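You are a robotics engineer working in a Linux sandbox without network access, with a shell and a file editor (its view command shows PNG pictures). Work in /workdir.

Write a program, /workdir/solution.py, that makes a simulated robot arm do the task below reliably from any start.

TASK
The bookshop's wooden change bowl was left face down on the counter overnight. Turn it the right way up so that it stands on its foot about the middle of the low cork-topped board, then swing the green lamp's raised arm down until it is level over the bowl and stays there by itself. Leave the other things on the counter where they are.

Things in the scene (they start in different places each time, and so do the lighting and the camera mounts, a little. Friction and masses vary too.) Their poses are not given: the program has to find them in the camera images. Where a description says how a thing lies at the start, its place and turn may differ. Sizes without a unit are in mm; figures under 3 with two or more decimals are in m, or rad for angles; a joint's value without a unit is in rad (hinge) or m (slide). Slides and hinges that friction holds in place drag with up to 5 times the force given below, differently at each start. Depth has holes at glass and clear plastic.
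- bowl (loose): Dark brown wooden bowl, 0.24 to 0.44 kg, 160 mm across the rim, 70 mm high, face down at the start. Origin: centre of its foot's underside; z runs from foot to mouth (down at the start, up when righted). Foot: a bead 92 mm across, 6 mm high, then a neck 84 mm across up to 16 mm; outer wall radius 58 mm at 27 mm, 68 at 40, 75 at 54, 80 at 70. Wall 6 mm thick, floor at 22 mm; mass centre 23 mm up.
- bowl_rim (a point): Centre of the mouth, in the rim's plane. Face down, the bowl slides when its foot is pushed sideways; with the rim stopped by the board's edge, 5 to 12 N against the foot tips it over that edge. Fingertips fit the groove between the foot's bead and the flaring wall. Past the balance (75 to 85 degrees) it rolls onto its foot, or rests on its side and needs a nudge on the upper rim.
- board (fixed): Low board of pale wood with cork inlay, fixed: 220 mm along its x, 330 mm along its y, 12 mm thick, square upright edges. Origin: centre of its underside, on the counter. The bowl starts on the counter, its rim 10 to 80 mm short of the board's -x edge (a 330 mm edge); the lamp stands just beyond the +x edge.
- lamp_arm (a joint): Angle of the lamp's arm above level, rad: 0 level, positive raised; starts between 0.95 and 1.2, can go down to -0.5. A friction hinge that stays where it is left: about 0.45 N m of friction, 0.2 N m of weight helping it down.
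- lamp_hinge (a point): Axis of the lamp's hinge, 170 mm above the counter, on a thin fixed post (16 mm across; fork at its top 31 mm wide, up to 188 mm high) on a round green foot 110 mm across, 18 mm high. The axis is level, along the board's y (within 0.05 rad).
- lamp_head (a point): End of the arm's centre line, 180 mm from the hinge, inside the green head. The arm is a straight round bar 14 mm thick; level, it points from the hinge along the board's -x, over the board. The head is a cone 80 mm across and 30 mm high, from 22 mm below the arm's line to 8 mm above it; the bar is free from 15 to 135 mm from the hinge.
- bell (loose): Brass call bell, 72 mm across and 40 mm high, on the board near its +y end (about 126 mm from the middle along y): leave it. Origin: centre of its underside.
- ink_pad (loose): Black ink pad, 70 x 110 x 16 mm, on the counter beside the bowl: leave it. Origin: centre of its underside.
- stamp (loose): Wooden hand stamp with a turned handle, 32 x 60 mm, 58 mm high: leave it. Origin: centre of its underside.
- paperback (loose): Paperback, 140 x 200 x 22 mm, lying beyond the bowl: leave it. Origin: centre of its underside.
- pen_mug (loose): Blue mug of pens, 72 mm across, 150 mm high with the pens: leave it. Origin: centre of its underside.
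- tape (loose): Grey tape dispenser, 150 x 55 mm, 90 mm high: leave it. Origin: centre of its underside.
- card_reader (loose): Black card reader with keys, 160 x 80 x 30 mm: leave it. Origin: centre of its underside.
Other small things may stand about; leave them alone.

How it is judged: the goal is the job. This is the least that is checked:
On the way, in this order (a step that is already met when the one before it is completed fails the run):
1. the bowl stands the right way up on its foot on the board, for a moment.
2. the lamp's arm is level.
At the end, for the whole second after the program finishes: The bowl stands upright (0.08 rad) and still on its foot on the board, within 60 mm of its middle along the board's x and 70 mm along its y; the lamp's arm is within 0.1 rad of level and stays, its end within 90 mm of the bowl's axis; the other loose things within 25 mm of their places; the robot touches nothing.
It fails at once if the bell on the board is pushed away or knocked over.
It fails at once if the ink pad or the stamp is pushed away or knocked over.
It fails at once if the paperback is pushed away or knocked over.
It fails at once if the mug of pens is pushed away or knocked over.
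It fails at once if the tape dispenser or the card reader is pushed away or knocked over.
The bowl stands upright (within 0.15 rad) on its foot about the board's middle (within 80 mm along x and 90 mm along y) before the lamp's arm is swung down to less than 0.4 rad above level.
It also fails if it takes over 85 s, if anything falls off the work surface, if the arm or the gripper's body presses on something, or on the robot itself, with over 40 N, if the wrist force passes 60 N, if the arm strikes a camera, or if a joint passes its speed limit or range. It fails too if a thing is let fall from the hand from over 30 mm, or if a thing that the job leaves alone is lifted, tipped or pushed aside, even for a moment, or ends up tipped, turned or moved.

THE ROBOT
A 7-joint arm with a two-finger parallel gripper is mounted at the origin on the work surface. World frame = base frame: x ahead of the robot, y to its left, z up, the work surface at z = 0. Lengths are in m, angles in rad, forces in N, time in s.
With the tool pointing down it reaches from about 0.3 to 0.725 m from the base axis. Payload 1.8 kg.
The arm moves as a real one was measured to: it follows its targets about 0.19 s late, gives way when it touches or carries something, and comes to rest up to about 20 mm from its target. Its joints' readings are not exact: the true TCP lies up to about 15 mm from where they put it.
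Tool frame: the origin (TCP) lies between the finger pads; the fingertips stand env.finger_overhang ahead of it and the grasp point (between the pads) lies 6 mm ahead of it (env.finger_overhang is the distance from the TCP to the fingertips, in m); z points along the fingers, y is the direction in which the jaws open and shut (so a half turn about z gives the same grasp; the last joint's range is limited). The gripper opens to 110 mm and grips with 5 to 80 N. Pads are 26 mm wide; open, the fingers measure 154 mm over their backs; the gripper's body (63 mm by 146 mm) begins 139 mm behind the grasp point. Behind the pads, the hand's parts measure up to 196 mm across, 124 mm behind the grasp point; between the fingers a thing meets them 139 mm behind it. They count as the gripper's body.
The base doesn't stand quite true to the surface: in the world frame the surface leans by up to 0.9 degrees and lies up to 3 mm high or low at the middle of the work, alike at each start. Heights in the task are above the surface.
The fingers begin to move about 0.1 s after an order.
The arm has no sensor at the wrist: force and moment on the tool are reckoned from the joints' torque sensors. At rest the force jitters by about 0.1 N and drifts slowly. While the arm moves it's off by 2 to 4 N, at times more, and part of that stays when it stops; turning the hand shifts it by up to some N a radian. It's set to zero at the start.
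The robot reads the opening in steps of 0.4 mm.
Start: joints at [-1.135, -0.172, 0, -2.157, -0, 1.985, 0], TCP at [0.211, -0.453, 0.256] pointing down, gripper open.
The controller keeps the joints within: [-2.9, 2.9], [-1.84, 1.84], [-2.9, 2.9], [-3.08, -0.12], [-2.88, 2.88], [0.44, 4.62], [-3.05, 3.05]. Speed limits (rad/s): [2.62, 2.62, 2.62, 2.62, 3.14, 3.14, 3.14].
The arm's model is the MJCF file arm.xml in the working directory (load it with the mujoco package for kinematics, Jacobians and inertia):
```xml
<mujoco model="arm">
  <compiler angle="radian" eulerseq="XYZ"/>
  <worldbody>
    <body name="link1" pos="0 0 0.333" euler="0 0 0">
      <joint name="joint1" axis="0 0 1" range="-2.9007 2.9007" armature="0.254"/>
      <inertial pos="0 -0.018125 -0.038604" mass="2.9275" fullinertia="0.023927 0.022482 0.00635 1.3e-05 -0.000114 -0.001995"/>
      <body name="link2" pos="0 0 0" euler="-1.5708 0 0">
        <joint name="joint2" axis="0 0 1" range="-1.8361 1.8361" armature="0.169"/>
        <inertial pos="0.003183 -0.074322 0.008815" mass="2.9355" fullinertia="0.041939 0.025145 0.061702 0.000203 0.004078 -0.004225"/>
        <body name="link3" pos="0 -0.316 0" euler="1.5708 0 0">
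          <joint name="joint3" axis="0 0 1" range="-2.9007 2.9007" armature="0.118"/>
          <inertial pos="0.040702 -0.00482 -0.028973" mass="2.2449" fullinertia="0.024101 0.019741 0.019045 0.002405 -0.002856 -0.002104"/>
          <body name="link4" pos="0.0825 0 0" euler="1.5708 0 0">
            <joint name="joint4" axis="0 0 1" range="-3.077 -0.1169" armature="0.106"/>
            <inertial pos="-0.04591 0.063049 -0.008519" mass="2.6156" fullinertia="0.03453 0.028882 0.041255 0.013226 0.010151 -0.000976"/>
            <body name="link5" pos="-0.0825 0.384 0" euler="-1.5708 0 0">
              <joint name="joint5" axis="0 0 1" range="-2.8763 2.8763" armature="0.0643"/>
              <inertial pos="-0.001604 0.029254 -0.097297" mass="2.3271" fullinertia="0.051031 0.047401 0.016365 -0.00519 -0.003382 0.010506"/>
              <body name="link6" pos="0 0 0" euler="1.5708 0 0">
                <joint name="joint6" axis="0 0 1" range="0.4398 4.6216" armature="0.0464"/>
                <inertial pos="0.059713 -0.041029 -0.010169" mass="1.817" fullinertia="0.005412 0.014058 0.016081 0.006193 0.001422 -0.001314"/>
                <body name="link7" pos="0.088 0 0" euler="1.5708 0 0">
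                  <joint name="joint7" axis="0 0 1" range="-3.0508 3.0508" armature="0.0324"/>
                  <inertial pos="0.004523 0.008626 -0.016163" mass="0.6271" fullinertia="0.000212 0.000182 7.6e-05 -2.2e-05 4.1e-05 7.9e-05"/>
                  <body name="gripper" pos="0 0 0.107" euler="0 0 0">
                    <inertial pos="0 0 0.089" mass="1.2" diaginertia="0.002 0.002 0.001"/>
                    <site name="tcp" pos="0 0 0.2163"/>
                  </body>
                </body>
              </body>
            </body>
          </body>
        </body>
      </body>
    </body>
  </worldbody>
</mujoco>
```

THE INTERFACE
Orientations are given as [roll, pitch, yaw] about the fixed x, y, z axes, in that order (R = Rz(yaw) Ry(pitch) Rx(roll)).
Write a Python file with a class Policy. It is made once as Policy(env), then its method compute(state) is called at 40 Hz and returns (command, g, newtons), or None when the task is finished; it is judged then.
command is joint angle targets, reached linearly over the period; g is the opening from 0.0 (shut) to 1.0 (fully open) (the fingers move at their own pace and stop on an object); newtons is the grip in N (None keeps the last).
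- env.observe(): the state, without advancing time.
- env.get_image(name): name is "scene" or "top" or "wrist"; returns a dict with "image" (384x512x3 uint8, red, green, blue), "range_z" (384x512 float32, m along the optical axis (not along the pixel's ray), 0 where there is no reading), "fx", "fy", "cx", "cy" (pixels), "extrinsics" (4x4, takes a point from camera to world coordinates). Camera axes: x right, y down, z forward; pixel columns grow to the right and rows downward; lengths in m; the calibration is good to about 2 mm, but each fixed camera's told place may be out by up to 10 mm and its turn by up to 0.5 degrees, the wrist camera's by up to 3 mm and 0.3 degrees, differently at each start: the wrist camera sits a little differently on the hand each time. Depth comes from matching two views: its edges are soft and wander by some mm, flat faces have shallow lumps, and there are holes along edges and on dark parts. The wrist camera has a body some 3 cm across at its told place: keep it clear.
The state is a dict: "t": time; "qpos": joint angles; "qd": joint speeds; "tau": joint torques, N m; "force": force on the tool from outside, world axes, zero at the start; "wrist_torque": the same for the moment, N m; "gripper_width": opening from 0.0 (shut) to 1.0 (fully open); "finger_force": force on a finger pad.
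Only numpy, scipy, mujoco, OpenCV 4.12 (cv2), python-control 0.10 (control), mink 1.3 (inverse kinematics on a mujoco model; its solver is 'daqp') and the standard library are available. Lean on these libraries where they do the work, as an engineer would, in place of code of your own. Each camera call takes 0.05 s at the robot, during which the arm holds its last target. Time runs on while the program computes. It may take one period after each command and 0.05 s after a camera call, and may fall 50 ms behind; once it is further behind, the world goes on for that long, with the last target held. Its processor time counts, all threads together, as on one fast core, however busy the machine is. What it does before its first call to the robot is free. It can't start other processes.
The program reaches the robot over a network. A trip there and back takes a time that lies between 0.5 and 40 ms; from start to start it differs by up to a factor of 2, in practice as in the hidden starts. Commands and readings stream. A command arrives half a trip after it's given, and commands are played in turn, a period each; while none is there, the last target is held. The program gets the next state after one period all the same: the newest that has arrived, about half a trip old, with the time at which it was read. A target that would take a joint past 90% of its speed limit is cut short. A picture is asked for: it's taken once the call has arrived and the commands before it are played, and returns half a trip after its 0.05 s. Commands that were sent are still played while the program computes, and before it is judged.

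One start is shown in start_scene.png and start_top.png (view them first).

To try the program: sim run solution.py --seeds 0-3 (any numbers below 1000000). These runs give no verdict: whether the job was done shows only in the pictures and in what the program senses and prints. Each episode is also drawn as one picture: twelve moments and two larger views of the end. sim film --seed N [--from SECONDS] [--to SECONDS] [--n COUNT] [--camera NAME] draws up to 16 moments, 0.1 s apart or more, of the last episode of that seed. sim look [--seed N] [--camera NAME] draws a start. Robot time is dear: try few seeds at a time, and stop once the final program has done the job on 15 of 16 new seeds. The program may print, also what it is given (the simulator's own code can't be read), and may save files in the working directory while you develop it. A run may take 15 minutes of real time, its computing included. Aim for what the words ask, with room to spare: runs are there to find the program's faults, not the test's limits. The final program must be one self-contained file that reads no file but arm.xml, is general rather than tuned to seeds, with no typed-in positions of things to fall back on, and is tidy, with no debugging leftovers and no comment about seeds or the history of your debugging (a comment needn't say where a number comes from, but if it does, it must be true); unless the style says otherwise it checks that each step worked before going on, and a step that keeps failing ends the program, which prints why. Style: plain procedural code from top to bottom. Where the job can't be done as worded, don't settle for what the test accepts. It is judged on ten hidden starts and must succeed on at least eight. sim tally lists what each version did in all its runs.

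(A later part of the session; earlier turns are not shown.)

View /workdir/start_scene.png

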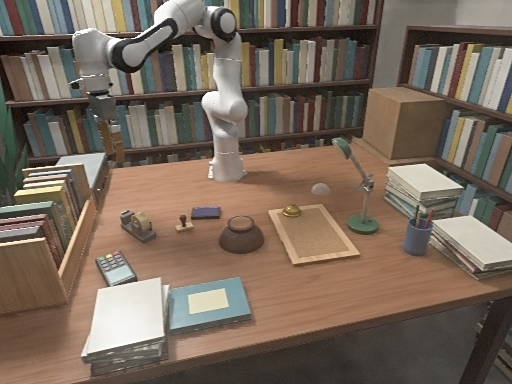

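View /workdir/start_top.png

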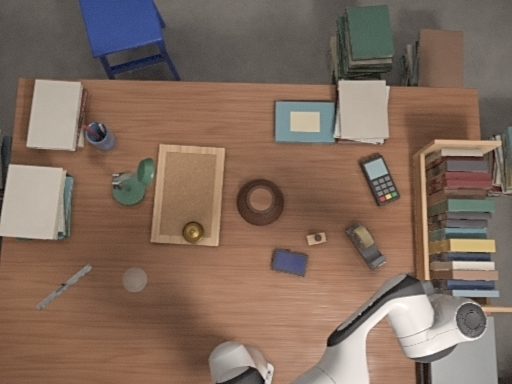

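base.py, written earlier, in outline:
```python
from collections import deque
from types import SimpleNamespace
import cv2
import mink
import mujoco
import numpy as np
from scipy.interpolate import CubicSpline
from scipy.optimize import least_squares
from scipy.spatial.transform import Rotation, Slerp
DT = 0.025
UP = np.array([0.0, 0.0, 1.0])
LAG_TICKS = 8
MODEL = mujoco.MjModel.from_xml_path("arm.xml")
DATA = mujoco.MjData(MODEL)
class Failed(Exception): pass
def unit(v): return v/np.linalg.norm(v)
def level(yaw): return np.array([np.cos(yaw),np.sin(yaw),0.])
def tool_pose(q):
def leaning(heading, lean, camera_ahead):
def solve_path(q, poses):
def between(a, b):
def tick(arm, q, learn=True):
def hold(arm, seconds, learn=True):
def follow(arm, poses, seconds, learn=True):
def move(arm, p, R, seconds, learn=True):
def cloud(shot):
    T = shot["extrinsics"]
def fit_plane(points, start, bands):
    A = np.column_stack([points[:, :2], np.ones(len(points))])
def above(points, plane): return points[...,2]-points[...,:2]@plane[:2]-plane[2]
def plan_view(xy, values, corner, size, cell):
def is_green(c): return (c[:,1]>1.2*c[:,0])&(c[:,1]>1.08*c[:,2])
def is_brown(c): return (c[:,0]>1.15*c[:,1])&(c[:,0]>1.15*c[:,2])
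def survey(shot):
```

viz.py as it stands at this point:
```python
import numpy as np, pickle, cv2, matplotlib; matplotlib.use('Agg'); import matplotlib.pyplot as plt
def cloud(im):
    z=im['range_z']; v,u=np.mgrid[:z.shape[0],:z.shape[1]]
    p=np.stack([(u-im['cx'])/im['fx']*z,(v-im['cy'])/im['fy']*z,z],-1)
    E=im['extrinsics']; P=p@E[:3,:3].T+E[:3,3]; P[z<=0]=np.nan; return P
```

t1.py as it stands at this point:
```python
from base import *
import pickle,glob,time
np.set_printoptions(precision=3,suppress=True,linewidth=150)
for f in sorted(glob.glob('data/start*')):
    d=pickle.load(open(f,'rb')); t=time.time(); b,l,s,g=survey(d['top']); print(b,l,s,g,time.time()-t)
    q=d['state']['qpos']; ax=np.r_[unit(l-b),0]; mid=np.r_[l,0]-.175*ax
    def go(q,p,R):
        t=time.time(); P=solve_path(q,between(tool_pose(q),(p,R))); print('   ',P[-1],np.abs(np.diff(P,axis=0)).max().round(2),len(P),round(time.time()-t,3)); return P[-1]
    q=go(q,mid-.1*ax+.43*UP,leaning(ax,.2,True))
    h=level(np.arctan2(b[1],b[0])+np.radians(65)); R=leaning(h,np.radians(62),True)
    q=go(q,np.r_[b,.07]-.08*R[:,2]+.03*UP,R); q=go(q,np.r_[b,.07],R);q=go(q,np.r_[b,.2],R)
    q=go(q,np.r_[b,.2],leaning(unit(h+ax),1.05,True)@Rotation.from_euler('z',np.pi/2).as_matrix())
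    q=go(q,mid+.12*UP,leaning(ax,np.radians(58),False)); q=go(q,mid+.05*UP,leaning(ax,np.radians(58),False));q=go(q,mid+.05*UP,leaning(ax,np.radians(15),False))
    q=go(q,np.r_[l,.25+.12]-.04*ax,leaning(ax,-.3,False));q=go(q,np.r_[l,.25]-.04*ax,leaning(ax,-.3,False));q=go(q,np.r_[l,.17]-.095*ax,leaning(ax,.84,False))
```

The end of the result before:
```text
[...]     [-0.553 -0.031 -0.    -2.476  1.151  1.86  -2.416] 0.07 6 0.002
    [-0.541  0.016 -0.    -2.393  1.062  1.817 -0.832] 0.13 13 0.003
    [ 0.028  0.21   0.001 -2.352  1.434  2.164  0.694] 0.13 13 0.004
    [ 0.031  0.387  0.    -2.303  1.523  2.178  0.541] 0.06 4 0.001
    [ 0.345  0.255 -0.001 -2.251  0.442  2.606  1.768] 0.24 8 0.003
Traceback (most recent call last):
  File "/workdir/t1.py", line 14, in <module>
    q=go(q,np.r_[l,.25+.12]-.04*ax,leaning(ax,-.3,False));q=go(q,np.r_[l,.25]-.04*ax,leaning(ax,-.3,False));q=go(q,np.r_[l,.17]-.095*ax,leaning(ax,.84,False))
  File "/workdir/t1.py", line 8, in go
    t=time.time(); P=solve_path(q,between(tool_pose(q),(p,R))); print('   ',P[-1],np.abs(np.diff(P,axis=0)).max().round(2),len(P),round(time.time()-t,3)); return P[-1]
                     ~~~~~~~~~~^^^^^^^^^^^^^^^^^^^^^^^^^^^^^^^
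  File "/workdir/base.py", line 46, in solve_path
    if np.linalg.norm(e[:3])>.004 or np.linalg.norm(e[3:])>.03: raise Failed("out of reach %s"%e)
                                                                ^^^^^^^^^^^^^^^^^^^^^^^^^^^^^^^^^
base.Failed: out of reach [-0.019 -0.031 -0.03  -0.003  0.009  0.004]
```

```bash
cd /workdir; python - <<'E'
from base import *
import pickle,glob
np.set_printoptions(precision=2,suppress=True,linewidth=150)
for f,l in zip(sorted(glob.glob('data/start*')),[(.46,.3),(.51,.32),(.41,.41),(.57,.4),(.5,.35),(.585,.27)]):
    d=pickle.load(open(f,'rb')); P,C=cloud(d['top']); s=(np.linalg.norm(P[:,:2]-l,axis=1)<.04)&(P[:,2]<.05)
    print(s.sum(),np.median(C[s],0),np.percentile(C[s,1]/C[s,0],[10,50,90]),np.percentile(C[s,1]/C[s,2],[10,50,90]))
    s=(np.linalg.norm(P[:,:2]-(.78,-.15),axis=1)<.1)&(C[:,2]>C[:,0]); print('   book',np.median(C[s],0))
E
cat > dev.py <<'E'
import pickle, os, sys, numpy as np
SRC=open('SRC').read().strip()
ns={'__name__':'sol'}; exec(compile(open(SRC).read(),SRC,'exec'),ns)
class Tap:
    def __init__(s,env): s.env=env; s.shots=[]; s.finger_overhang=env.finger_overhang
    def observe(s): return s.env.observe()
    def get_image(s,n):
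        im=s.env.get_image(n); s.shots.append((n,s.env.observe(),im)); return im
class Policy:
    def __init__(s,env):
        s.env=Tap(env); s.log=[]; s.p=ns['Policy'](s.env)
    def save(s):
        name='data/run_%d.pkl'%os.getpid(); pickle.dump(dict(log=s.log,shots=s.env.shots),open(name,'wb')); print(name)
    def compute(s,st):
        try: r=s.p.compute(st)
        except Exception: s.save(); raise
        if r is None: s.save()
        else: s.log.append((st,r,s.p.arm.q))
        return r
E
sed -i 's/def is_green(c):.*/def is_green(c): return (c[:,1]>1.05*c[:,0])\&(c[:,1]>1.04*c[:,2])/' base.py
cat base.py - > exp1.py <<'E'
def job(env,arm):
    b,l,s,g=survey(env.get_image('top')); print(b,l,s,g)
    ax=np.r_[unit(l-b),0]; mid=np.r_[l,0]-.175*ax
    yield from move(arm,mid-.1*ax+.43*UP,leaning(ax,.2,True),2.5,False)
    yield from hold(arm,.8,False); env.get_image('wrist')
    yield from hold(arm,1.5)
    h=level(np.arctan2(b[1],b[0])+np.radians(65)); R=leaning(h,np.radians(62),True)
    yield from move(arm,np.r_[b,.07]-.08*R[:,2]+.03*UP,R,2.5)
    yield from hold(arm,1.5); env.get_image('wrist')
    yield from move(arm,np.r_[b,.11],R,1.5)
    yield from hold(arm,1.); env.get_image('wrist')
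    yield from move(arm,np.r_[b,.3],leaning(ax,.5,True),1.5)
    yield from move(arm,np.r_[l,.3]-.22*ax,leaning(ax,.6,False),2.5)
    yield from hold(arm,.6); env.get_image('wrist')
    yield from move(arm,np.r_[l,.43]-.1*ax,leaning(ax,0,False),1.5)
    yield from hold(arm,.6); env.get_image('wrist')
    arm.opening=0.
    yield from hold(arm,1.2)
    arm.opening=1.
    yield from hold(arm,1.2)
class Policy:
    def __init__(self,env):
        st=env.observe(); q=np.array(st['qpos'])
        self.arm=SimpleNamespace(state=st,q=q,sent=deque([q]*LAG_TICKS,LAG_TICKS),bias=np.zeros(7),opening=1.,grip=40.,gain=1.5)
        self.steps=job(env,self.arm)
    def compute(self,state):
        self.arm.state=state
        return next(self.steps,None)
E
echo exp1.py > SRC; sim run dev.py --seeds 1-1
```

```text
110 [103.  121.5 107. ] [1.16 1.18 1.2 ] [1.13 1.14 1.16]
   book [106. 129. 132.]
197 [108. 131. 113.] [1.2  1.22 1.26] [1.15 1.16 1.19]
   book [114. 139. 142.]
235 [109. 141. 117.] [1.25 1.29 1.3 ] [1.19 1.2  1.22]
   book [120. 145. 147.]
237 [ 98. 125. 104.] [1.24 1.27 1.29] [1.19 1.2  1.21]
   book [ 98. 117. 119.]
78 [ 98. 122. 102.] [1.13 1.23 1.26] [1.18 1.19 1.2 ]
   book [104. 122. 123.]
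337 [ 99. 129. 109.] [1.23 1.31 1.35] [1.16 1.18 1.21]
   book [108. 132. 135.]
seed 1: ran (23.22 s)
  peaks (forces smoothed over 0.04 s; joint_speed as a share of its limit): {'wrist_N': 1.73, 'joint_speed': 0.49}
  printed:
    [0.5225 0.0025] [0.3975 0.4125] 0.049826182 0.4272032
    data/run_4585.pkl
seed 1 drawn, picture: /workdir/pics/film_8_1.png
1 run
```

```bash
cd /workdir; cat > show.py <<'E'
import sys,glob,os
from viz import *
import base
def last(): return max(glob.glob('data/run_*'),key=os.path.getmtime)
def traces(d,t0=0,t1=99,out='pics/m2.png'):
    L=[l for l in d['log'] if t0<=l[0]['t']<=t1]; t=np.array([l[0]['t'] for l in L])
    pm=np.array([base.tool_pose(l[0]['qpos'])[0] for l in L]); pd=np.array([base.tool_pose(l[2])[0] for l in L]); pc=np.array([base.tool_pose(l[1][0])[0] for l in L])
    f,a=plt.subplots(6,1,figsize=(18,16),sharex=True)
    a[0].plot(t,pm);a[0].set_prop_cycle(None);a[0].plot(t,pd,'--')
    k=8; a[1].plot(t[k:],(pm[k:]-pd[:-k])*1e3); a[1].set_ylim(-20,20); a[1].set_ylabel('err vs delayed mm')
    a[2].plot(t,(pc-pd)*1e3);a[2].set_ylabel('bias mm')
    a[3].plot(t[k:],np.array([l[0]['qpos'] for l in L])[k:]-np.array([l[2] for l in L])[:-k]);a[3].set_ylim(-.04,.04);a[3].legend(list('1234567'),ncol=7)
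    a[4].plot(t,[l[0]['force'] for l in L]);a[4].set_ylabel('force')
    a[5].plot(t,[[l[0]['gripper_width']*110,l[0]['finger_force']] for l in L])
    for x in a:x.grid()
    plt.tight_layout();plt.savefig(out,dpi=85)
def shots(d,sel=None):
    S=[s for s in d['shots'] if s[0]=='wrist']
    if sel: S=[S[i] for i in sel]
    n=(len(S)+1)//2; f,a=plt.subplots(n,4,figsize=(22,4.2*n)); a=a.ravel()
    for i,s in enumerate(S):
        P=cloud(s[2]); a[2*i].imshow(s[2]['image']); a[2*i].set_title('%.1f'%s[1]['t']); a[2*i+1].imshow(P[...,2],vmin=-.01,vmax=.1 if i<3 else .35,cmap='turbo')
    plt.tight_layout();plt.savefig('pics/m.png',dpi=88)
if __name__=='__main__':
    d=pickle.load(open(sys.argv[1] if len(sys.argv)>1 else last(),'rb')); traces(d); shots(d)
E
python show.py
```

View /workdir/pics/m.png

View /workdir/pics/m2.png

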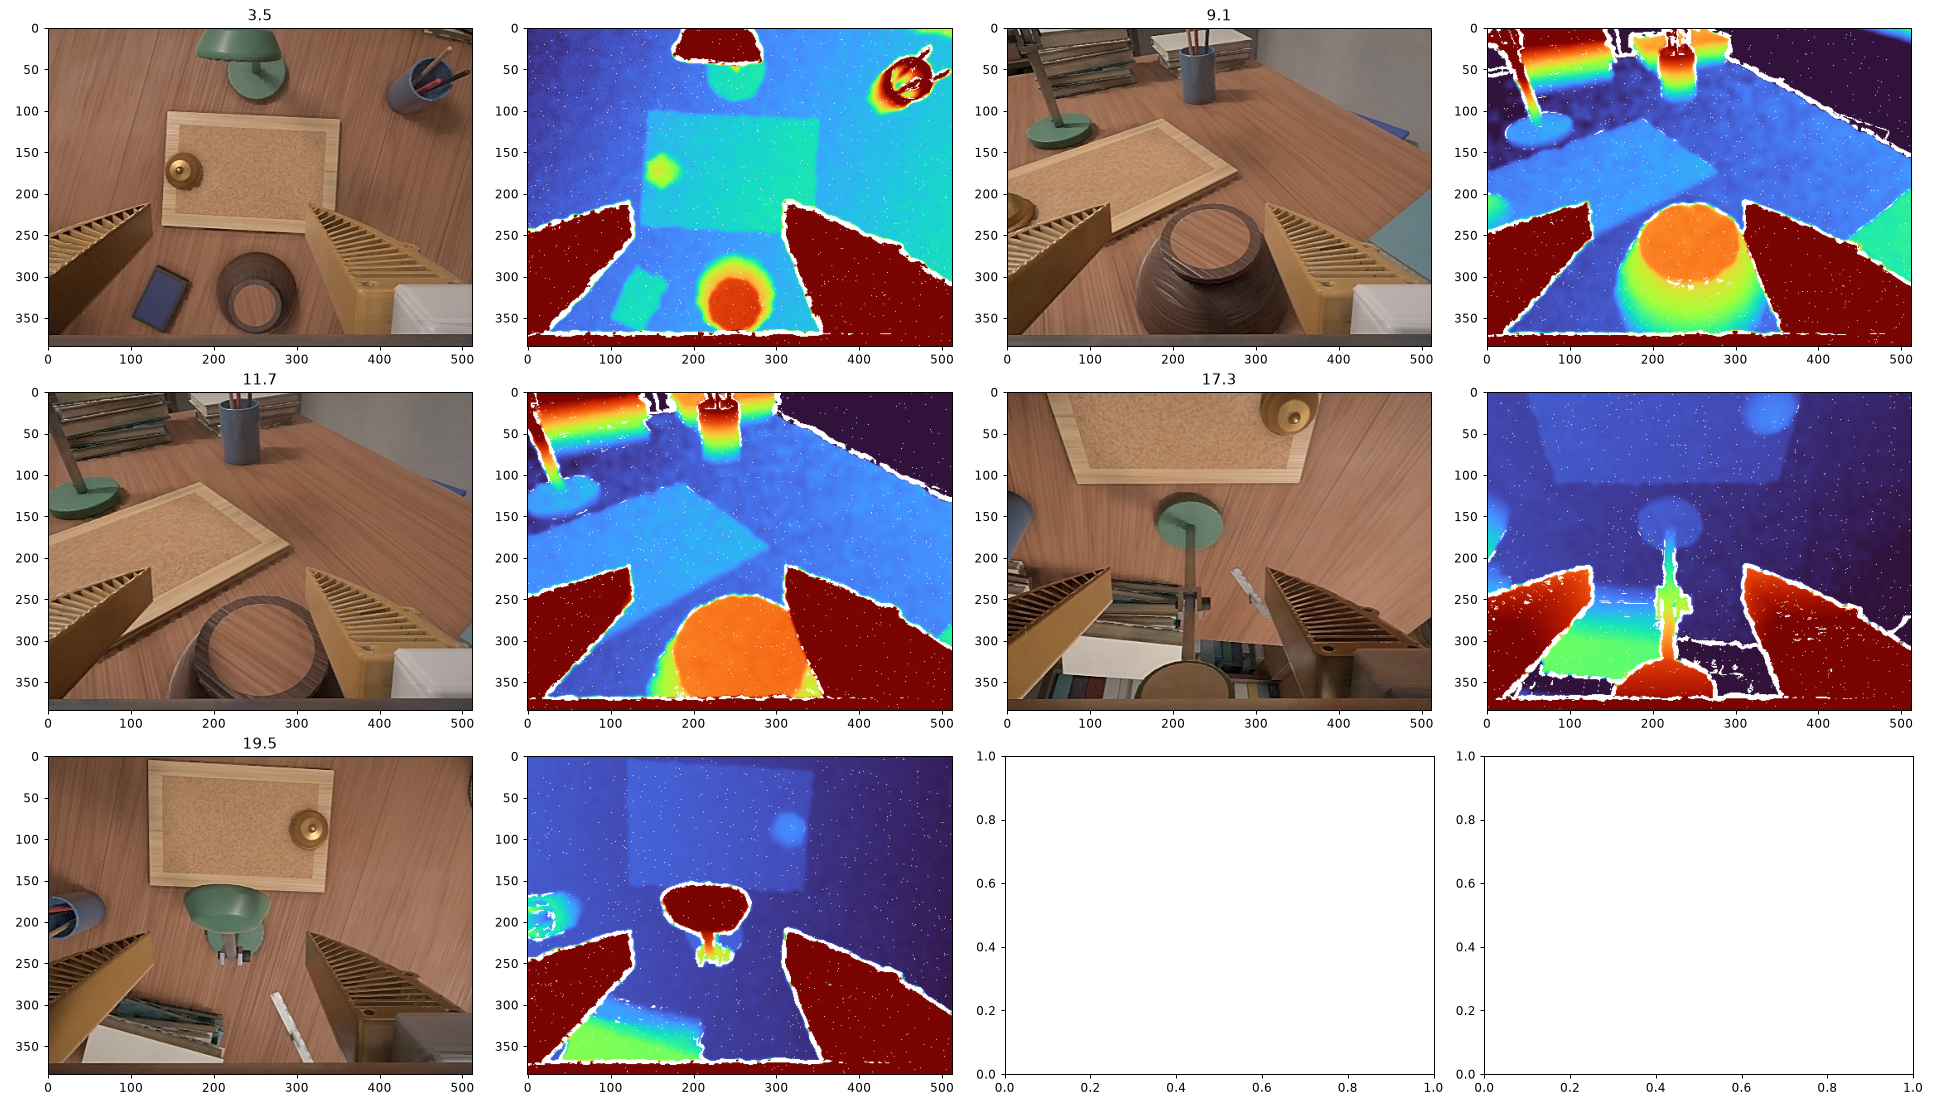

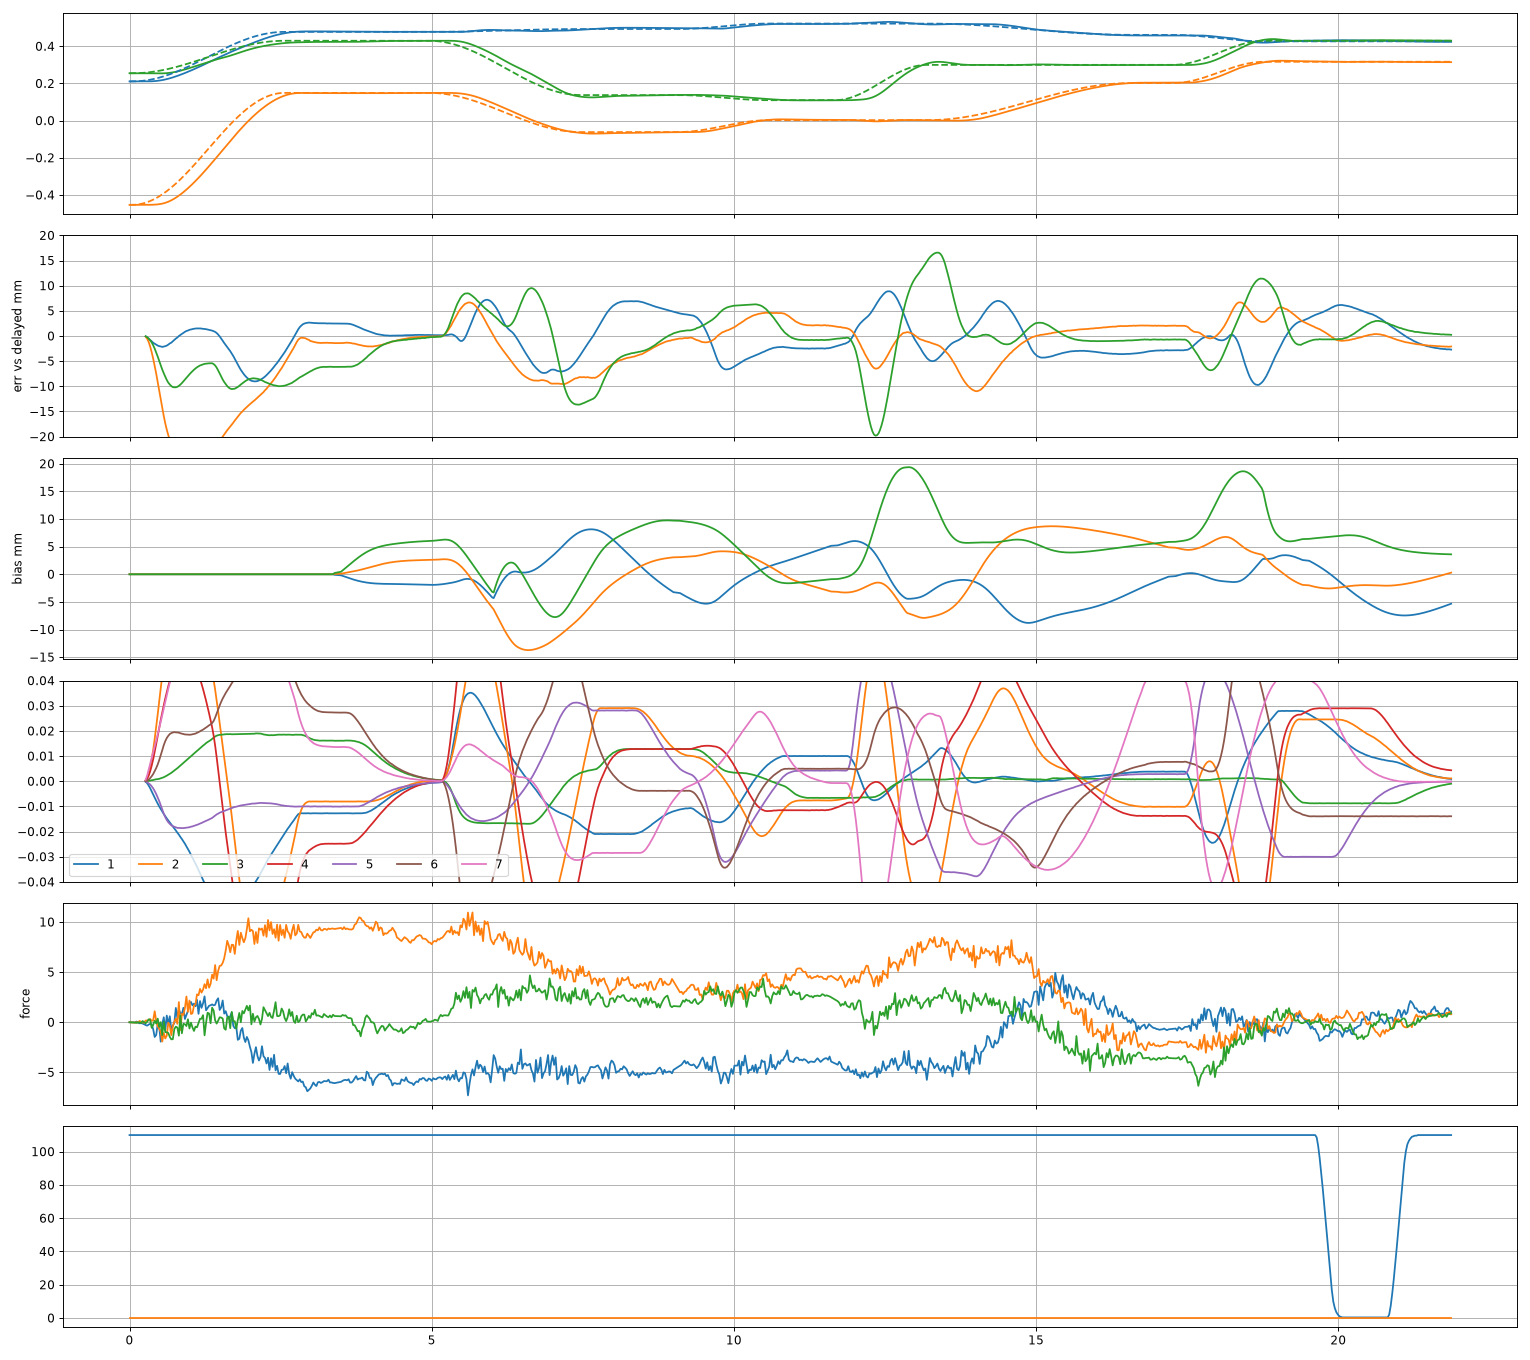

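```bash
cd /workdir; cp data/run_4585.pkl data/look1.pkl; python - <<'E'
from viz import *
d=pickle.load(open('data/look1.pkl','rb')); L=d['log']
t=np.array([l[0]['t'] for l in L]); q=np.array([l[0]['qpos'] for l in L]); qd=np.array([l[0]['qd'] for l in L]); c=np.array([l[1][0] for l in L])
print(np.unique(np.diff(t).round(3),return_counts=True))
qdd=np.gradient(qd,t,axis=0)
f,a=plt.subplots(2,4,figsize=(20,10));a=a.ravel()
for j in range(7):
    best=None
    for k in range(0,6):
        e=c[:len(c)-k,j]-q[k:,j]; v=qd[k:,j]; s=np.abs(v)>.01
        A=np.c_[v,np.sign(v),np.ones(len(v)),qdd[k:,j]]; x=np.linalg.lstsq(A[s],e[s],rcond=None)[0]; r=(A@x-e)[s].std()
        print(j+1,k,x.round(4),r.round(4))
        if k==2: a[j].plot(v,e-x[0]*v-x[3]*qdd[k:,j],'.-',lw=.3);a[j].grid()
plt.tight_layout();plt.savefig('pics/m.png',dpi=85)
E
```

View /workdir/pics/m.png

```text
(array([0.025, 0.092, 0.108, 0.117]), array([849,   1,   4,   1]))
1 0 [ 0.2336  0.0148 -0.0012  0.0255] 0.0056
1 1 [ 0.2108  0.0144 -0.0011  0.0204] 0.0053
1 2 [ 0.1875  0.0141 -0.0011  0.0157] 0.0051
1 3 [ 0.1639  0.0138 -0.001   0.0115] 0.005
1 4 [ 0.14    0.0135 -0.001   0.0079] 0.005
1 5 [ 0.1158  0.0133 -0.0009  0.0047] 0.0051
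2 0 [ 0.2373  0.0215 -0.0066  0.0422] 0.0133
2 1 [ 0.2214  0.0209 -0.0071  0.0364] 0.0128
2 2 [ 0.2044  0.0203 -0.0076  0.0308] 0.0124
2 3 [ 0.1862  0.0198 -0.008   0.0256] 0.0122
2 4 [ 0.1671  0.0193 -0.0083  0.0207] 0.0121
2 5 [ 0.147   0.0188 -0.0086  0.0161] 0.0121
3 0 [ 0.0084  0.0116 -0.0052  0.0262] 0.0114
3 1 [ 0.0129  0.0115 -0.0052  0.0253] 0.0112
3 2 [ 0.0164  0.0113 -0.0052  0.0244] 0.0111
3 3 [ 0.0188  0.0112 -0.0052  0.0235] 0.011
3 4 [ 0.0203  0.011  -0.0052  0.0228] 0.0108
3 5 [ 0.0209  0.0109 -0.0052  0.022 ] 0.0107
4 0 [ 0.2692  0.0216 -0.0018  0.0303] 0.0151
4 1 [ 0.2487  0.0209 -0.0022  0.024 ] 0.0148
4 2 [ 0.2273  0.0204 -0.0025  0.018 ] 0.0147
4 3 [ 0.205   0.02   -0.0027  0.0125] 0.0146
4 4 [ 0.1819  0.0197 -0.0029  0.0074] 0.0145
4 5 [ 0.1581  0.0195 -0.0031  0.0028] 0.0145
5 0 [0.2434 0.0154 0.0004 0.0242] 0.0048
5 1 [0.221  0.0151 0.0004 0.0191] 0.0045
5 2 [0.198  0.0149 0.0004 0.0143] 0.0043
5 3 [0.1745 0.0148 0.0004 0.0101] 0.0041
5 4 [0.1505 0.0147 0.0004 0.0063] 0.0041
5 5 [0.1261 0.0146 0.0004 0.0029] 0.004
6 0 [ 0.2348  0.0243 -0.0029  0.0204] 0.0086
6 1 [ 0.2132  0.0243 -0.0027  0.016 ] 0.0084
6 2 [ 0.1906  0.0244 -0.0025  0.0118] 0.0083
6 3 [ 0.1672  0.0244 -0.0024  0.0079] 0.0083
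6 4 [ 0.1431  0.0246 -0.0023  0.0044] 0.0083
6 5 [ 0.1182  0.0247 -0.0022  0.0013] 0.0083
7 0 [ 0.2483  0.0156 -0.0009  0.027 ] 0.0064
7 1 [ 0.2243  0.0157 -0.0008  0.0218] 0.0058
7 2 [ 0.2     0.0158 -0.0007  0.0171] 0.0055
7 3 [ 0.1756  0.016  -0.0006  0.0127] 0.0055
7 4 [ 0.151   0.0161 -0.0006  0.0089] 0.0055
7 5 [ 0.1263  0.0162 -0.0005  0.0056] 0.0056
```

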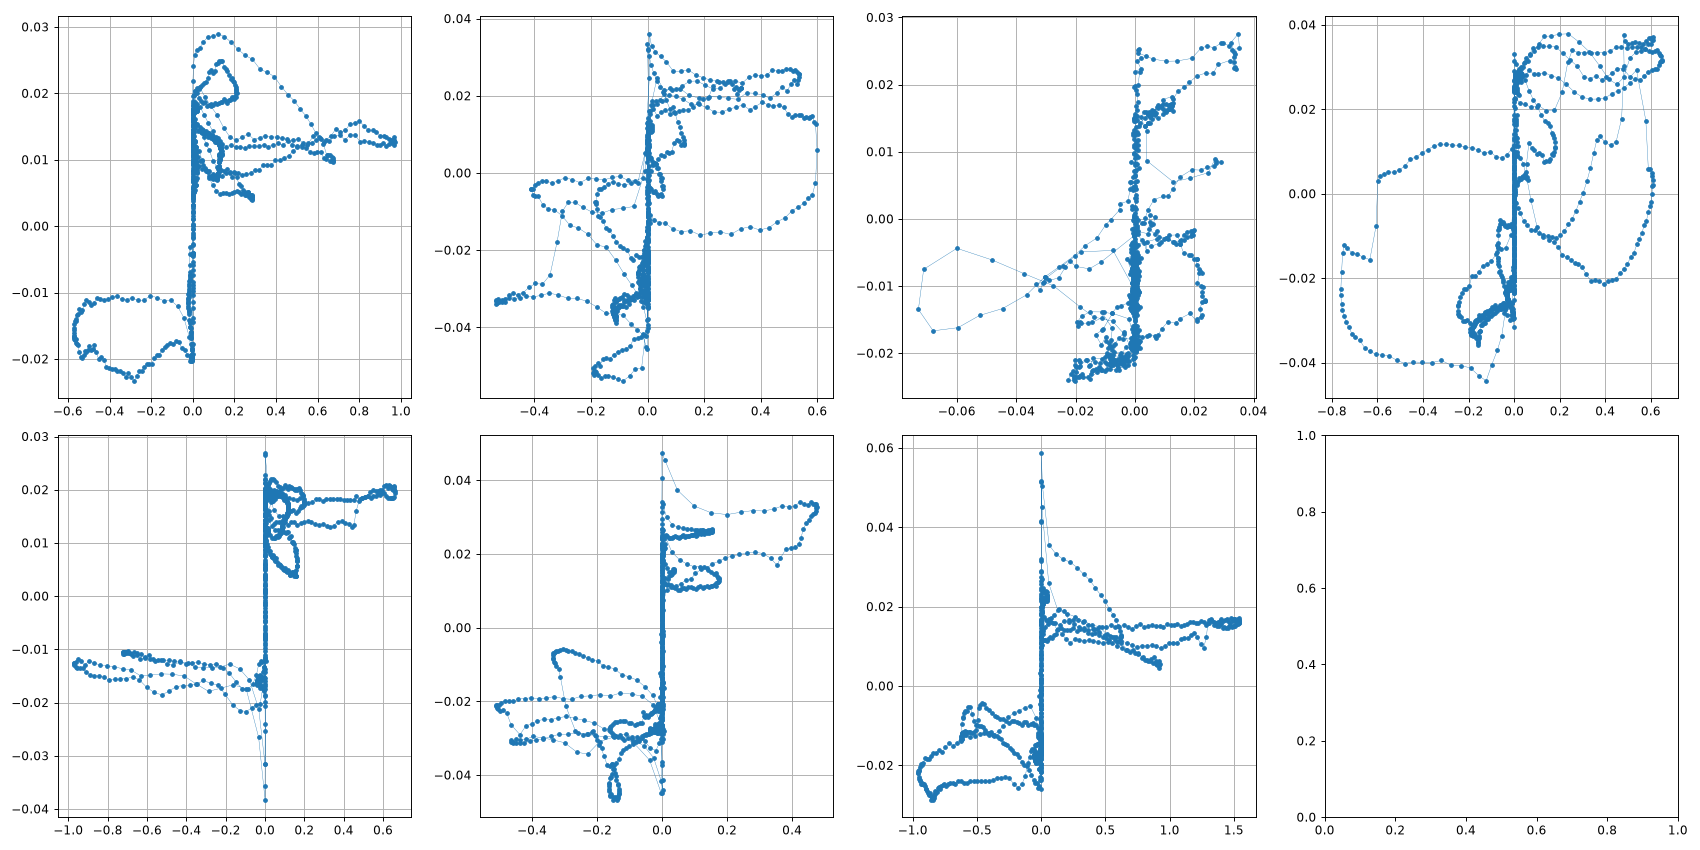

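```bash
cd /workdir; cat > ident.py <<'E'
from viz import *
import mujoco
np.set_printoptions(precision=3,suppress=True,linewidth=150)
d=pickle.load(open('data/look1.pkl','rb')); L=d['log']
t=np.array([l[0]['t'] for l in L]); q=np.array([l[0]['qpos'] for l in L]); qd=np.array([l[0]['qd'] for l in L]); c=np.array([l[1][0] for l in L])
qdd=np.gradient(qd,t,axis=0)
m=mujoco.MjModel.from_xml_path('arm.xml'); m.opt.gravity[:]=0; m.opt.disableflags|=mujoco.mjtDisableBit.mjDSBL_CONSTRAINT; D=mujoco.MjData(m)
for k in (1,2,3):
  for back in (0,.2163):
    A=[];b=[]
    for i in range(5,len(t)):
        D.qpos[:]=q[i];D.qvel[:]=qd[i];D.qacc[:]=qdd[i];mujoco.mj_inverse(m,D)
        Jp=np.zeros((3,7));Jr=np.zeros((3,7));mujoco.mj_jac(m,D,Jp,Jr,D.site_xpos[0]-back*D.site_xmat[0].reshape(3,3)[:,2],m.nbody-1)
        e=c[i-k]-q[i];v=qd[i]
        row=np.c_[np.diag(e),-np.diag(v),-np.diag(np.sign(v)),Jp.T@Jp@e,Jr.T@Jr@e,-Jp.T@Jp@v,-Jr.T@Jr@v]
        s=np.abs(v)>.015; A.append(row[s]);b.append(D.qfrc_inverse[s])
    A=np.vstack(A);b=np.concatenate(b)
    # fix scale-free part with known Kq prior
    x=np.linalg.lstsq(A,b,rcond=None)[0]; print(k,back,'res',(A@x-b).std(),b.std(),'\n',x[:7],x[7:14],'\n',x[14:21],x[21:])
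    Kq=np.array([40,30,50,25,35,25,10.]); bb=b-A[:,:7]@Kq; x=np.linalg.lstsq(A[:,7:],bb,rcond=None)[0]; print('  prior',(A[:,7:]@x-bb).std(),x[:7],x[7:14],x[14:])
E
python ident.py
```

```text
1 0 res 0.3442839112193337 0.6160722652027787 
 [35.182 23.948 13.862 -0.016 10.272  7.672  0.445] [  7.749   4.293 -13.553   0.865   2.068   1.238   0.236] 
 [ 0.54   0.675  0.468 -0.039  0.366  0.282 -0.002] [105.54    1.518  20.332   0.22 ]
  prior 0.4517367872292603 [ 9.311  5.937 -9.509  7.442  7.235  5.104  2.402] [0.61  0.766 0.758 0.501 0.81  0.652 0.127] [95.694 -0.295 14.999 -0.218]
1 0.2163 res 0.28109055301390656 0.6160722652027787 
 [20.373 14.828 17.498  5.466  4.752  6.307  0.237] [4.666 2.508 0.318 2.366 0.966 1.166 0.163] 
 [0.37  0.719 0.291 0.133 0.132 0.134 0.01 ] [140.96    2.535  27.294   0.475]
  prior 0.4034263290768517 [ 9.62   6.649 -1.509  7.961  7.504  5.145  2.361] [0.672 0.913 0.645 0.506 0.581 0.533 0.122] [107.308  -1.459  15.901  -0.446]
2 0 res 0.3594273372979374 0.6160722652027787 
 [44.666 26.322 14.639 -0.82  12.957 10.87   0.463] [  8.82    4.332 -14.326   0.74    2.319   1.704   0.245] 
 [ 0.639  0.733  0.487 -0.053  0.435  0.371  0.003] [112.501   2.367  18.776   0.341]
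  prior 0.4353643050228347 [  8.484   5.339 -10.151   6.884   6.336   4.561   2.164] [0.568 0.801 0.805 0.481 0.878 0.706 0.162] [107.899   3.141  14.658   0.483]
2 0.2163 res 0.30174180076136153 0.6160722652027787 
 [28.721 16.861 18.033  7.482  4.985  7.396  0.312] [ 5.897  2.764 -1.561  2.826  0.857  1.232  0.181] 
 [0.461 0.789 0.33  0.157 0.164 0.178 0.025] [151.833   4.076  25.439   0.719]
  prior 0.37356429444900136 [ 8.777  6.11  -1.564  7.462  6.636  4.586  2.126] [0.643 0.985 0.688 0.485 0.626 0.574 0.155] [128.735   1.781  16.993   0.242]
3 0 res 0.38233835964201013 0.6160722652027787 
 [55.424 28.275 15.281 -2.077 17.188 14.765  0.633] [  9.642   4.19  -15.239   0.554   2.701   2.131   0.278] 
 [ 0.75   0.779  0.504 -0.077  0.53   0.479  0.014] [119.297   3.385  16.83    0.452]
  prior 0.4399971539225251 [  7.667   4.748 -11.162   6.3     5.414   4.001   1.924] [0.52  0.827 0.836 0.462 0.949 0.763 0.199] [116.723   6.794  13.132   1.057]
3 0.2163 res 0.3309717328212605 0.6160722652027787 
 [39.333 18.534 18.448  9.585  5.621  8.516  0.853] [ 7.11   2.876 -3.695  3.201  0.794  1.243  0.274] 
 [0.575 0.851 0.37  0.179 0.21  0.233 0.053] [163.005   6.144  23.042   0.984]
  prior 0.3695347396065178 [ 7.949  5.582 -2.5    6.943  5.737  3.997  1.887] [0.606 1.05  0.727 0.461 0.682 0.627 0.194] [148.415   5.564  16.706   0.871]
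```

```bash
cd /workdir; cat > plant.py <<'E'
import numpy as np, mujoco, pickle
class Plant:
    def __init__(s,q,x):
        s.m=m=mujoco.MjModel.from_xml_path('arm.xml'); m.opt.gravity[:]=0; m.opt.timestep=.0025; m.dof_frictionloss[:]=x[:7]; m.dof_solimp[:,:2]=.999,.9999; m.dof_solref[:,0]=.005
        s.d=mujoco.MjData(m); s.d.qpos[:]=q; mujoco.mj_forward(m,s.d); s.x=x; s.c=q.copy(); s.J=np.zeros((6,7)); s.F=np.zeros(3)
    def step(s,c):
        m,d,x=s.m,s.d,s.x
        mujoco.mj_jacBody(m,d,s.J[:3],s.J[3:],m.nbody-1)
        K=np.diag([40,30,50,25,35,25,10.])*x[7]+s.J.T@np.diag([x[8]*100]*3+[x[9]*10]*3)@s.J
        Jp=np.zeros((3,7)); mujoco.mj_jacSite(m,d,Jp,None,0)
        for k in range(10):
            d.qfrc_applied[:]=K@(s.c+(c-s.c)*(k+1)/10-d.qpos-x[10]*.1*d.qvel)+Jp.T@s.F; mujoco.mj_step(m,d)
        s.c=c.copy()
if __name__=='__main__':
    from scipy.optimize import least_squares
    np.set_printoptions(precision=3,suppress=True,linewidth=150)
    L=pickle.load(open('data/look1.pkl','rb'))['log']; t=np.array([l[0]['t'] for l in L]); q=np.array([l[0]['qpos'] for l in L]); c=np.array([l[1][0] for l in L])
    for k in (0,1,2):
        def res(x):
            p=Plant(q[0],x); o=[]
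            for i in range(len(t)-1):
                o.append(p.d.qpos.copy()-q[i])
                for _ in range(int(round((t[i+1]-t[i])/.025))): p.step(c[max(0,i-k)])
            return np.ravel(o)
        r=least_squares(res,[.9,1.3,1,.9,.7,.6,.25,1,4,1.5,1.9],diff_step=1e-2,max_nfev=12,bounds=(0.01,[5]*7+[3,15,4,2.5])); print(k,r.x,r.fun.reshape(-1,7).std(0))
E
time python plant.py
```

```text
0 [0.302 0.395 0.201 0.449 0.166 0.165 0.065 0.305 1.723 0.121 2.242] [0.004 0.008 0.003 0.006 0.005 0.007 0.01 ]
1 [0.372 0.492 0.365 0.518 0.202 0.198 0.08  0.359 2.04  0.191 2.009] [0.004 0.007 0.004 0.005 0.004 0.006 0.008]
2 [0.44  0.644 0.274 0.617 0.261 0.255 0.103 0.453 2.358 0.259 1.763] [0.004 0.006 0.003 0.005 0.003 0.005 0.007]

real	0m40.440s
user	0m45.288s
sys	0m0.182s
```

```bash
cd /workdir; cat > tune.py <<'E'
from base import *
from plant import Plant
np.set_printoptions(precision=1,suppress=True,linewidth=150)
q=np.array([-.124,-.39,0,-1.932,.197,1.507,-1.744]); Q=[q]; marks=[]
b=np.array([.5,0.]); h=level(1.1); R=leaning(h,1.08,True); ax=level(1.5)
def seg(p,R,T,H):
    poses=between(tool_pose(Q[-1]),(p,R)); P=solve_path(Q[-1],poses); sp=CubicSpline(np.linspace(0,1,len(P)),P); a=len(Q)
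    for s in np.linspace(0,1,int(T/DT)+1)[1:]: Q.append(sp(.5-.5*np.cos(np.pi*s)))
    Q.extend([Q[-1]]*int(H/DT)); marks.append((a,len(Q)))
seg(np.r_[b,.1]-.08*R[:,2],R,2.5,.7);seg(np.r_[b,.09],R,1.5,.7);seg(np.r_[b,.07],R,.8,.8);seg(np.r_[b,.2],R,1.2,0)
seg(np.r_[b,.2],leaning(ax,1.05,True)@Rotation.from_euler('z',np.pi/2).as_matrix(),2,0)
m=np.array([.5,.15,.05]); seg(m+.05*UP,leaning(ax,1.,False),2,.7); seg(m,leaning(ax,1.,False),1.5,.5);seg(m,leaning(ax,.26,False),3,.5);seg(m+.05*UP,leaning(ax,.26,False),1.5,.5)
Q=np.array(Q); V=np.gradient(Q,DT,axis=0); Ac=np.gradient(V,DT,axis=0)
C=np.array([.014,.02,.012,.02,.015,.024,.015])
def run(kp,kd,ki,cf,x,k,lag=2):
    p=Plant(Q[0],x); I=np.zeros(7); cs=[Q[0]]*(k+1); E=[]
    for i in range(len(Q)):
        j=max(0,i-lag); e=Q[j]-p.d.qpos; I+=ki*DT*e
        cs.append(Q[i]+.19*V[i]+cf*C*np.tanh(V[i]/.02)+kp*e+kd*(V[j]-p.d.qvel)+I)
        E.append(np.linalg.norm(p.d.site_xpos[0]-tool_pose(Q[j])[0])*1e3); p.F[2]=-4*(i>marks[2][1]); p.step(cs[-1-k])
    E=np.array(E); return np.array([E[a:b].max() for a,b in marks]),np.array([E[b-1] for a,b in marks])
X=[([.44,.644,.274,.617,.261,.255,.103,.453,2.358,.259,1.763],2),([.302,.395,.201,.449,.166,.165,.065,.305,1.723,.121,2.0],3)]
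for g in [(0,0,1.5,0),(0,0,1.5,.8),(1,.05,3,.8),(1,.1,3,.8),(1.5,.15,4,.8),(1.5,.15,6,.8),(2,.2,6,.8),(2,.2,6,0),(3,.25,8,.7)]:
    print(g)
    for x,k in X: print('    ',*run(*g,x,k))
E
python tune.py
```

```text
(0, 0, 1.5, 0)
     [18.2 14.5  7.2 39.1 14.4  8.7  4.7 11.5  6. ] [ 7.4  6.2  1.4 11.5  4.7  3.6  3.9  2.2  5.1]
     [28.3 18.1  8.9 53.  24.8 14.2  7.6 11.   8.8] [12.4  7.4  2.7  9.4  5.4  4.9  5.2  4.8  7.4]
(0, 0, 1.5, 0.8)
     [11.4 12.4  5.7 26.8 21.5 13.5 10.8  5.6  6.7] [ 9.   5.2  4.1 18.5  6.6 10.7  2.1  4.4  6.7]
     [15.8 12.9 10.3 44.6 30.1 18.  13.2  7.3 10.5] [10.6  7.4  3.8 14.1  7.4 13.2  3.3  4.5  6.6]
(1, 0.05, 3, 0.8)
     [ 5.6  5.7  4.6 20.1  7.1  6.2  5.1  3.3  3.3] [4.1 2.2 1.7 7.3 1.4 4.9 0.7 3.1 2.9]
     [ 9.4  6.4  7.4 31.8 21.1  8.9  5.9  4.4  5.6] [ 5.9  3.8  4.1 21.1  5.4  6.1  2.   4.3  5.6]
(1, 0.1, 3, 0.8)
     [ 4.9  5.4  3.7 17.3  7.3  5.9  4.7  3.1  3.4] [3.7 1.6 0.7 7.3 2.  4.3 0.8 2.8 2.9]
     [ 8.5  5.8  6.4 28.6 17.1  7.4  5.9  4.   5.1] [ 5.6  3.4  2.4 16.9  3.9  6.1  1.3  4.   5.1]
(1.5, 0.15, 4, 0.8)
     [ 4.1  4.4  3.4 14.7  5.3  4.4  3.8  2.6  2.7] [3.1 1.4 0.6 5.1 1.4 3.5 0.7 2.4 2.4]
     [ 7.1  4.4  5.8 24.2 10.7  5.8  4.7  3.1  3.9] [ 4.5  2.1  1.6 10.9  1.7  4.7  1.2  3.   3.7]
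(1.5, 0.15, 6, 0.8)
     [ 4.3  4.5  3.9 15.2  5.1  4.5  3.5  2.7  2.6] [2.7 1.7 1.5 5.1 0.8 3.7 0.8 2.5 2.5]
     [ 7.   4.8  6.8 24.3 12.8  6.5  4.2  3.3  3.5] [ 4.9  2.5  1.9 13.5  0.8  4.5  2.1  3.1  3.4]
(2, 0.2, 6, 0.8)
     [ 3.5  3.7  2.9 12.6  4.8  3.6  3.   2.5  2.4] [2.3 1.7 0.6 4.7 0.8 3.1 0.6 2.4 2. ]
     [ 6.2  4.1  5.1 20.3  6.5  5.1  3.5  2.8  3.8] [3.6 2.3 1.5 6.5 0.8 3.6 1.3 2.6 3.7]
(2, 0.2, 6, 0)
     [ 4.9  5.1  3.5 14.3  4.1  4.9  3.4  4.2  2.4] [2.1 1.3 1.7 3.1 0.9 1.1 0.7 1.2 0.8]
     [ 7.   5.3  5.6 21.1  5.6  7.   5.6  4.2  3.7] [3.4 1.6 1.  6.  1.2 2.3 1.  1.7 1.3]
(3, 0.25, 8, 0.7)
     [  20.2  198.7  589.4  562.7  852.2 1006.9 1026.2  734.6 1514.5] [  4.8  68.2 110.9 479.1 674.4 502.2 637.2 314.1 676.3]
     [  9.    4.7   3.4  17.1   4.5 246.3 554.8 693.6 810.4] [  2.6   1.6   0.9   2.3   1.  178.6 363.  253.3 364.6]
```

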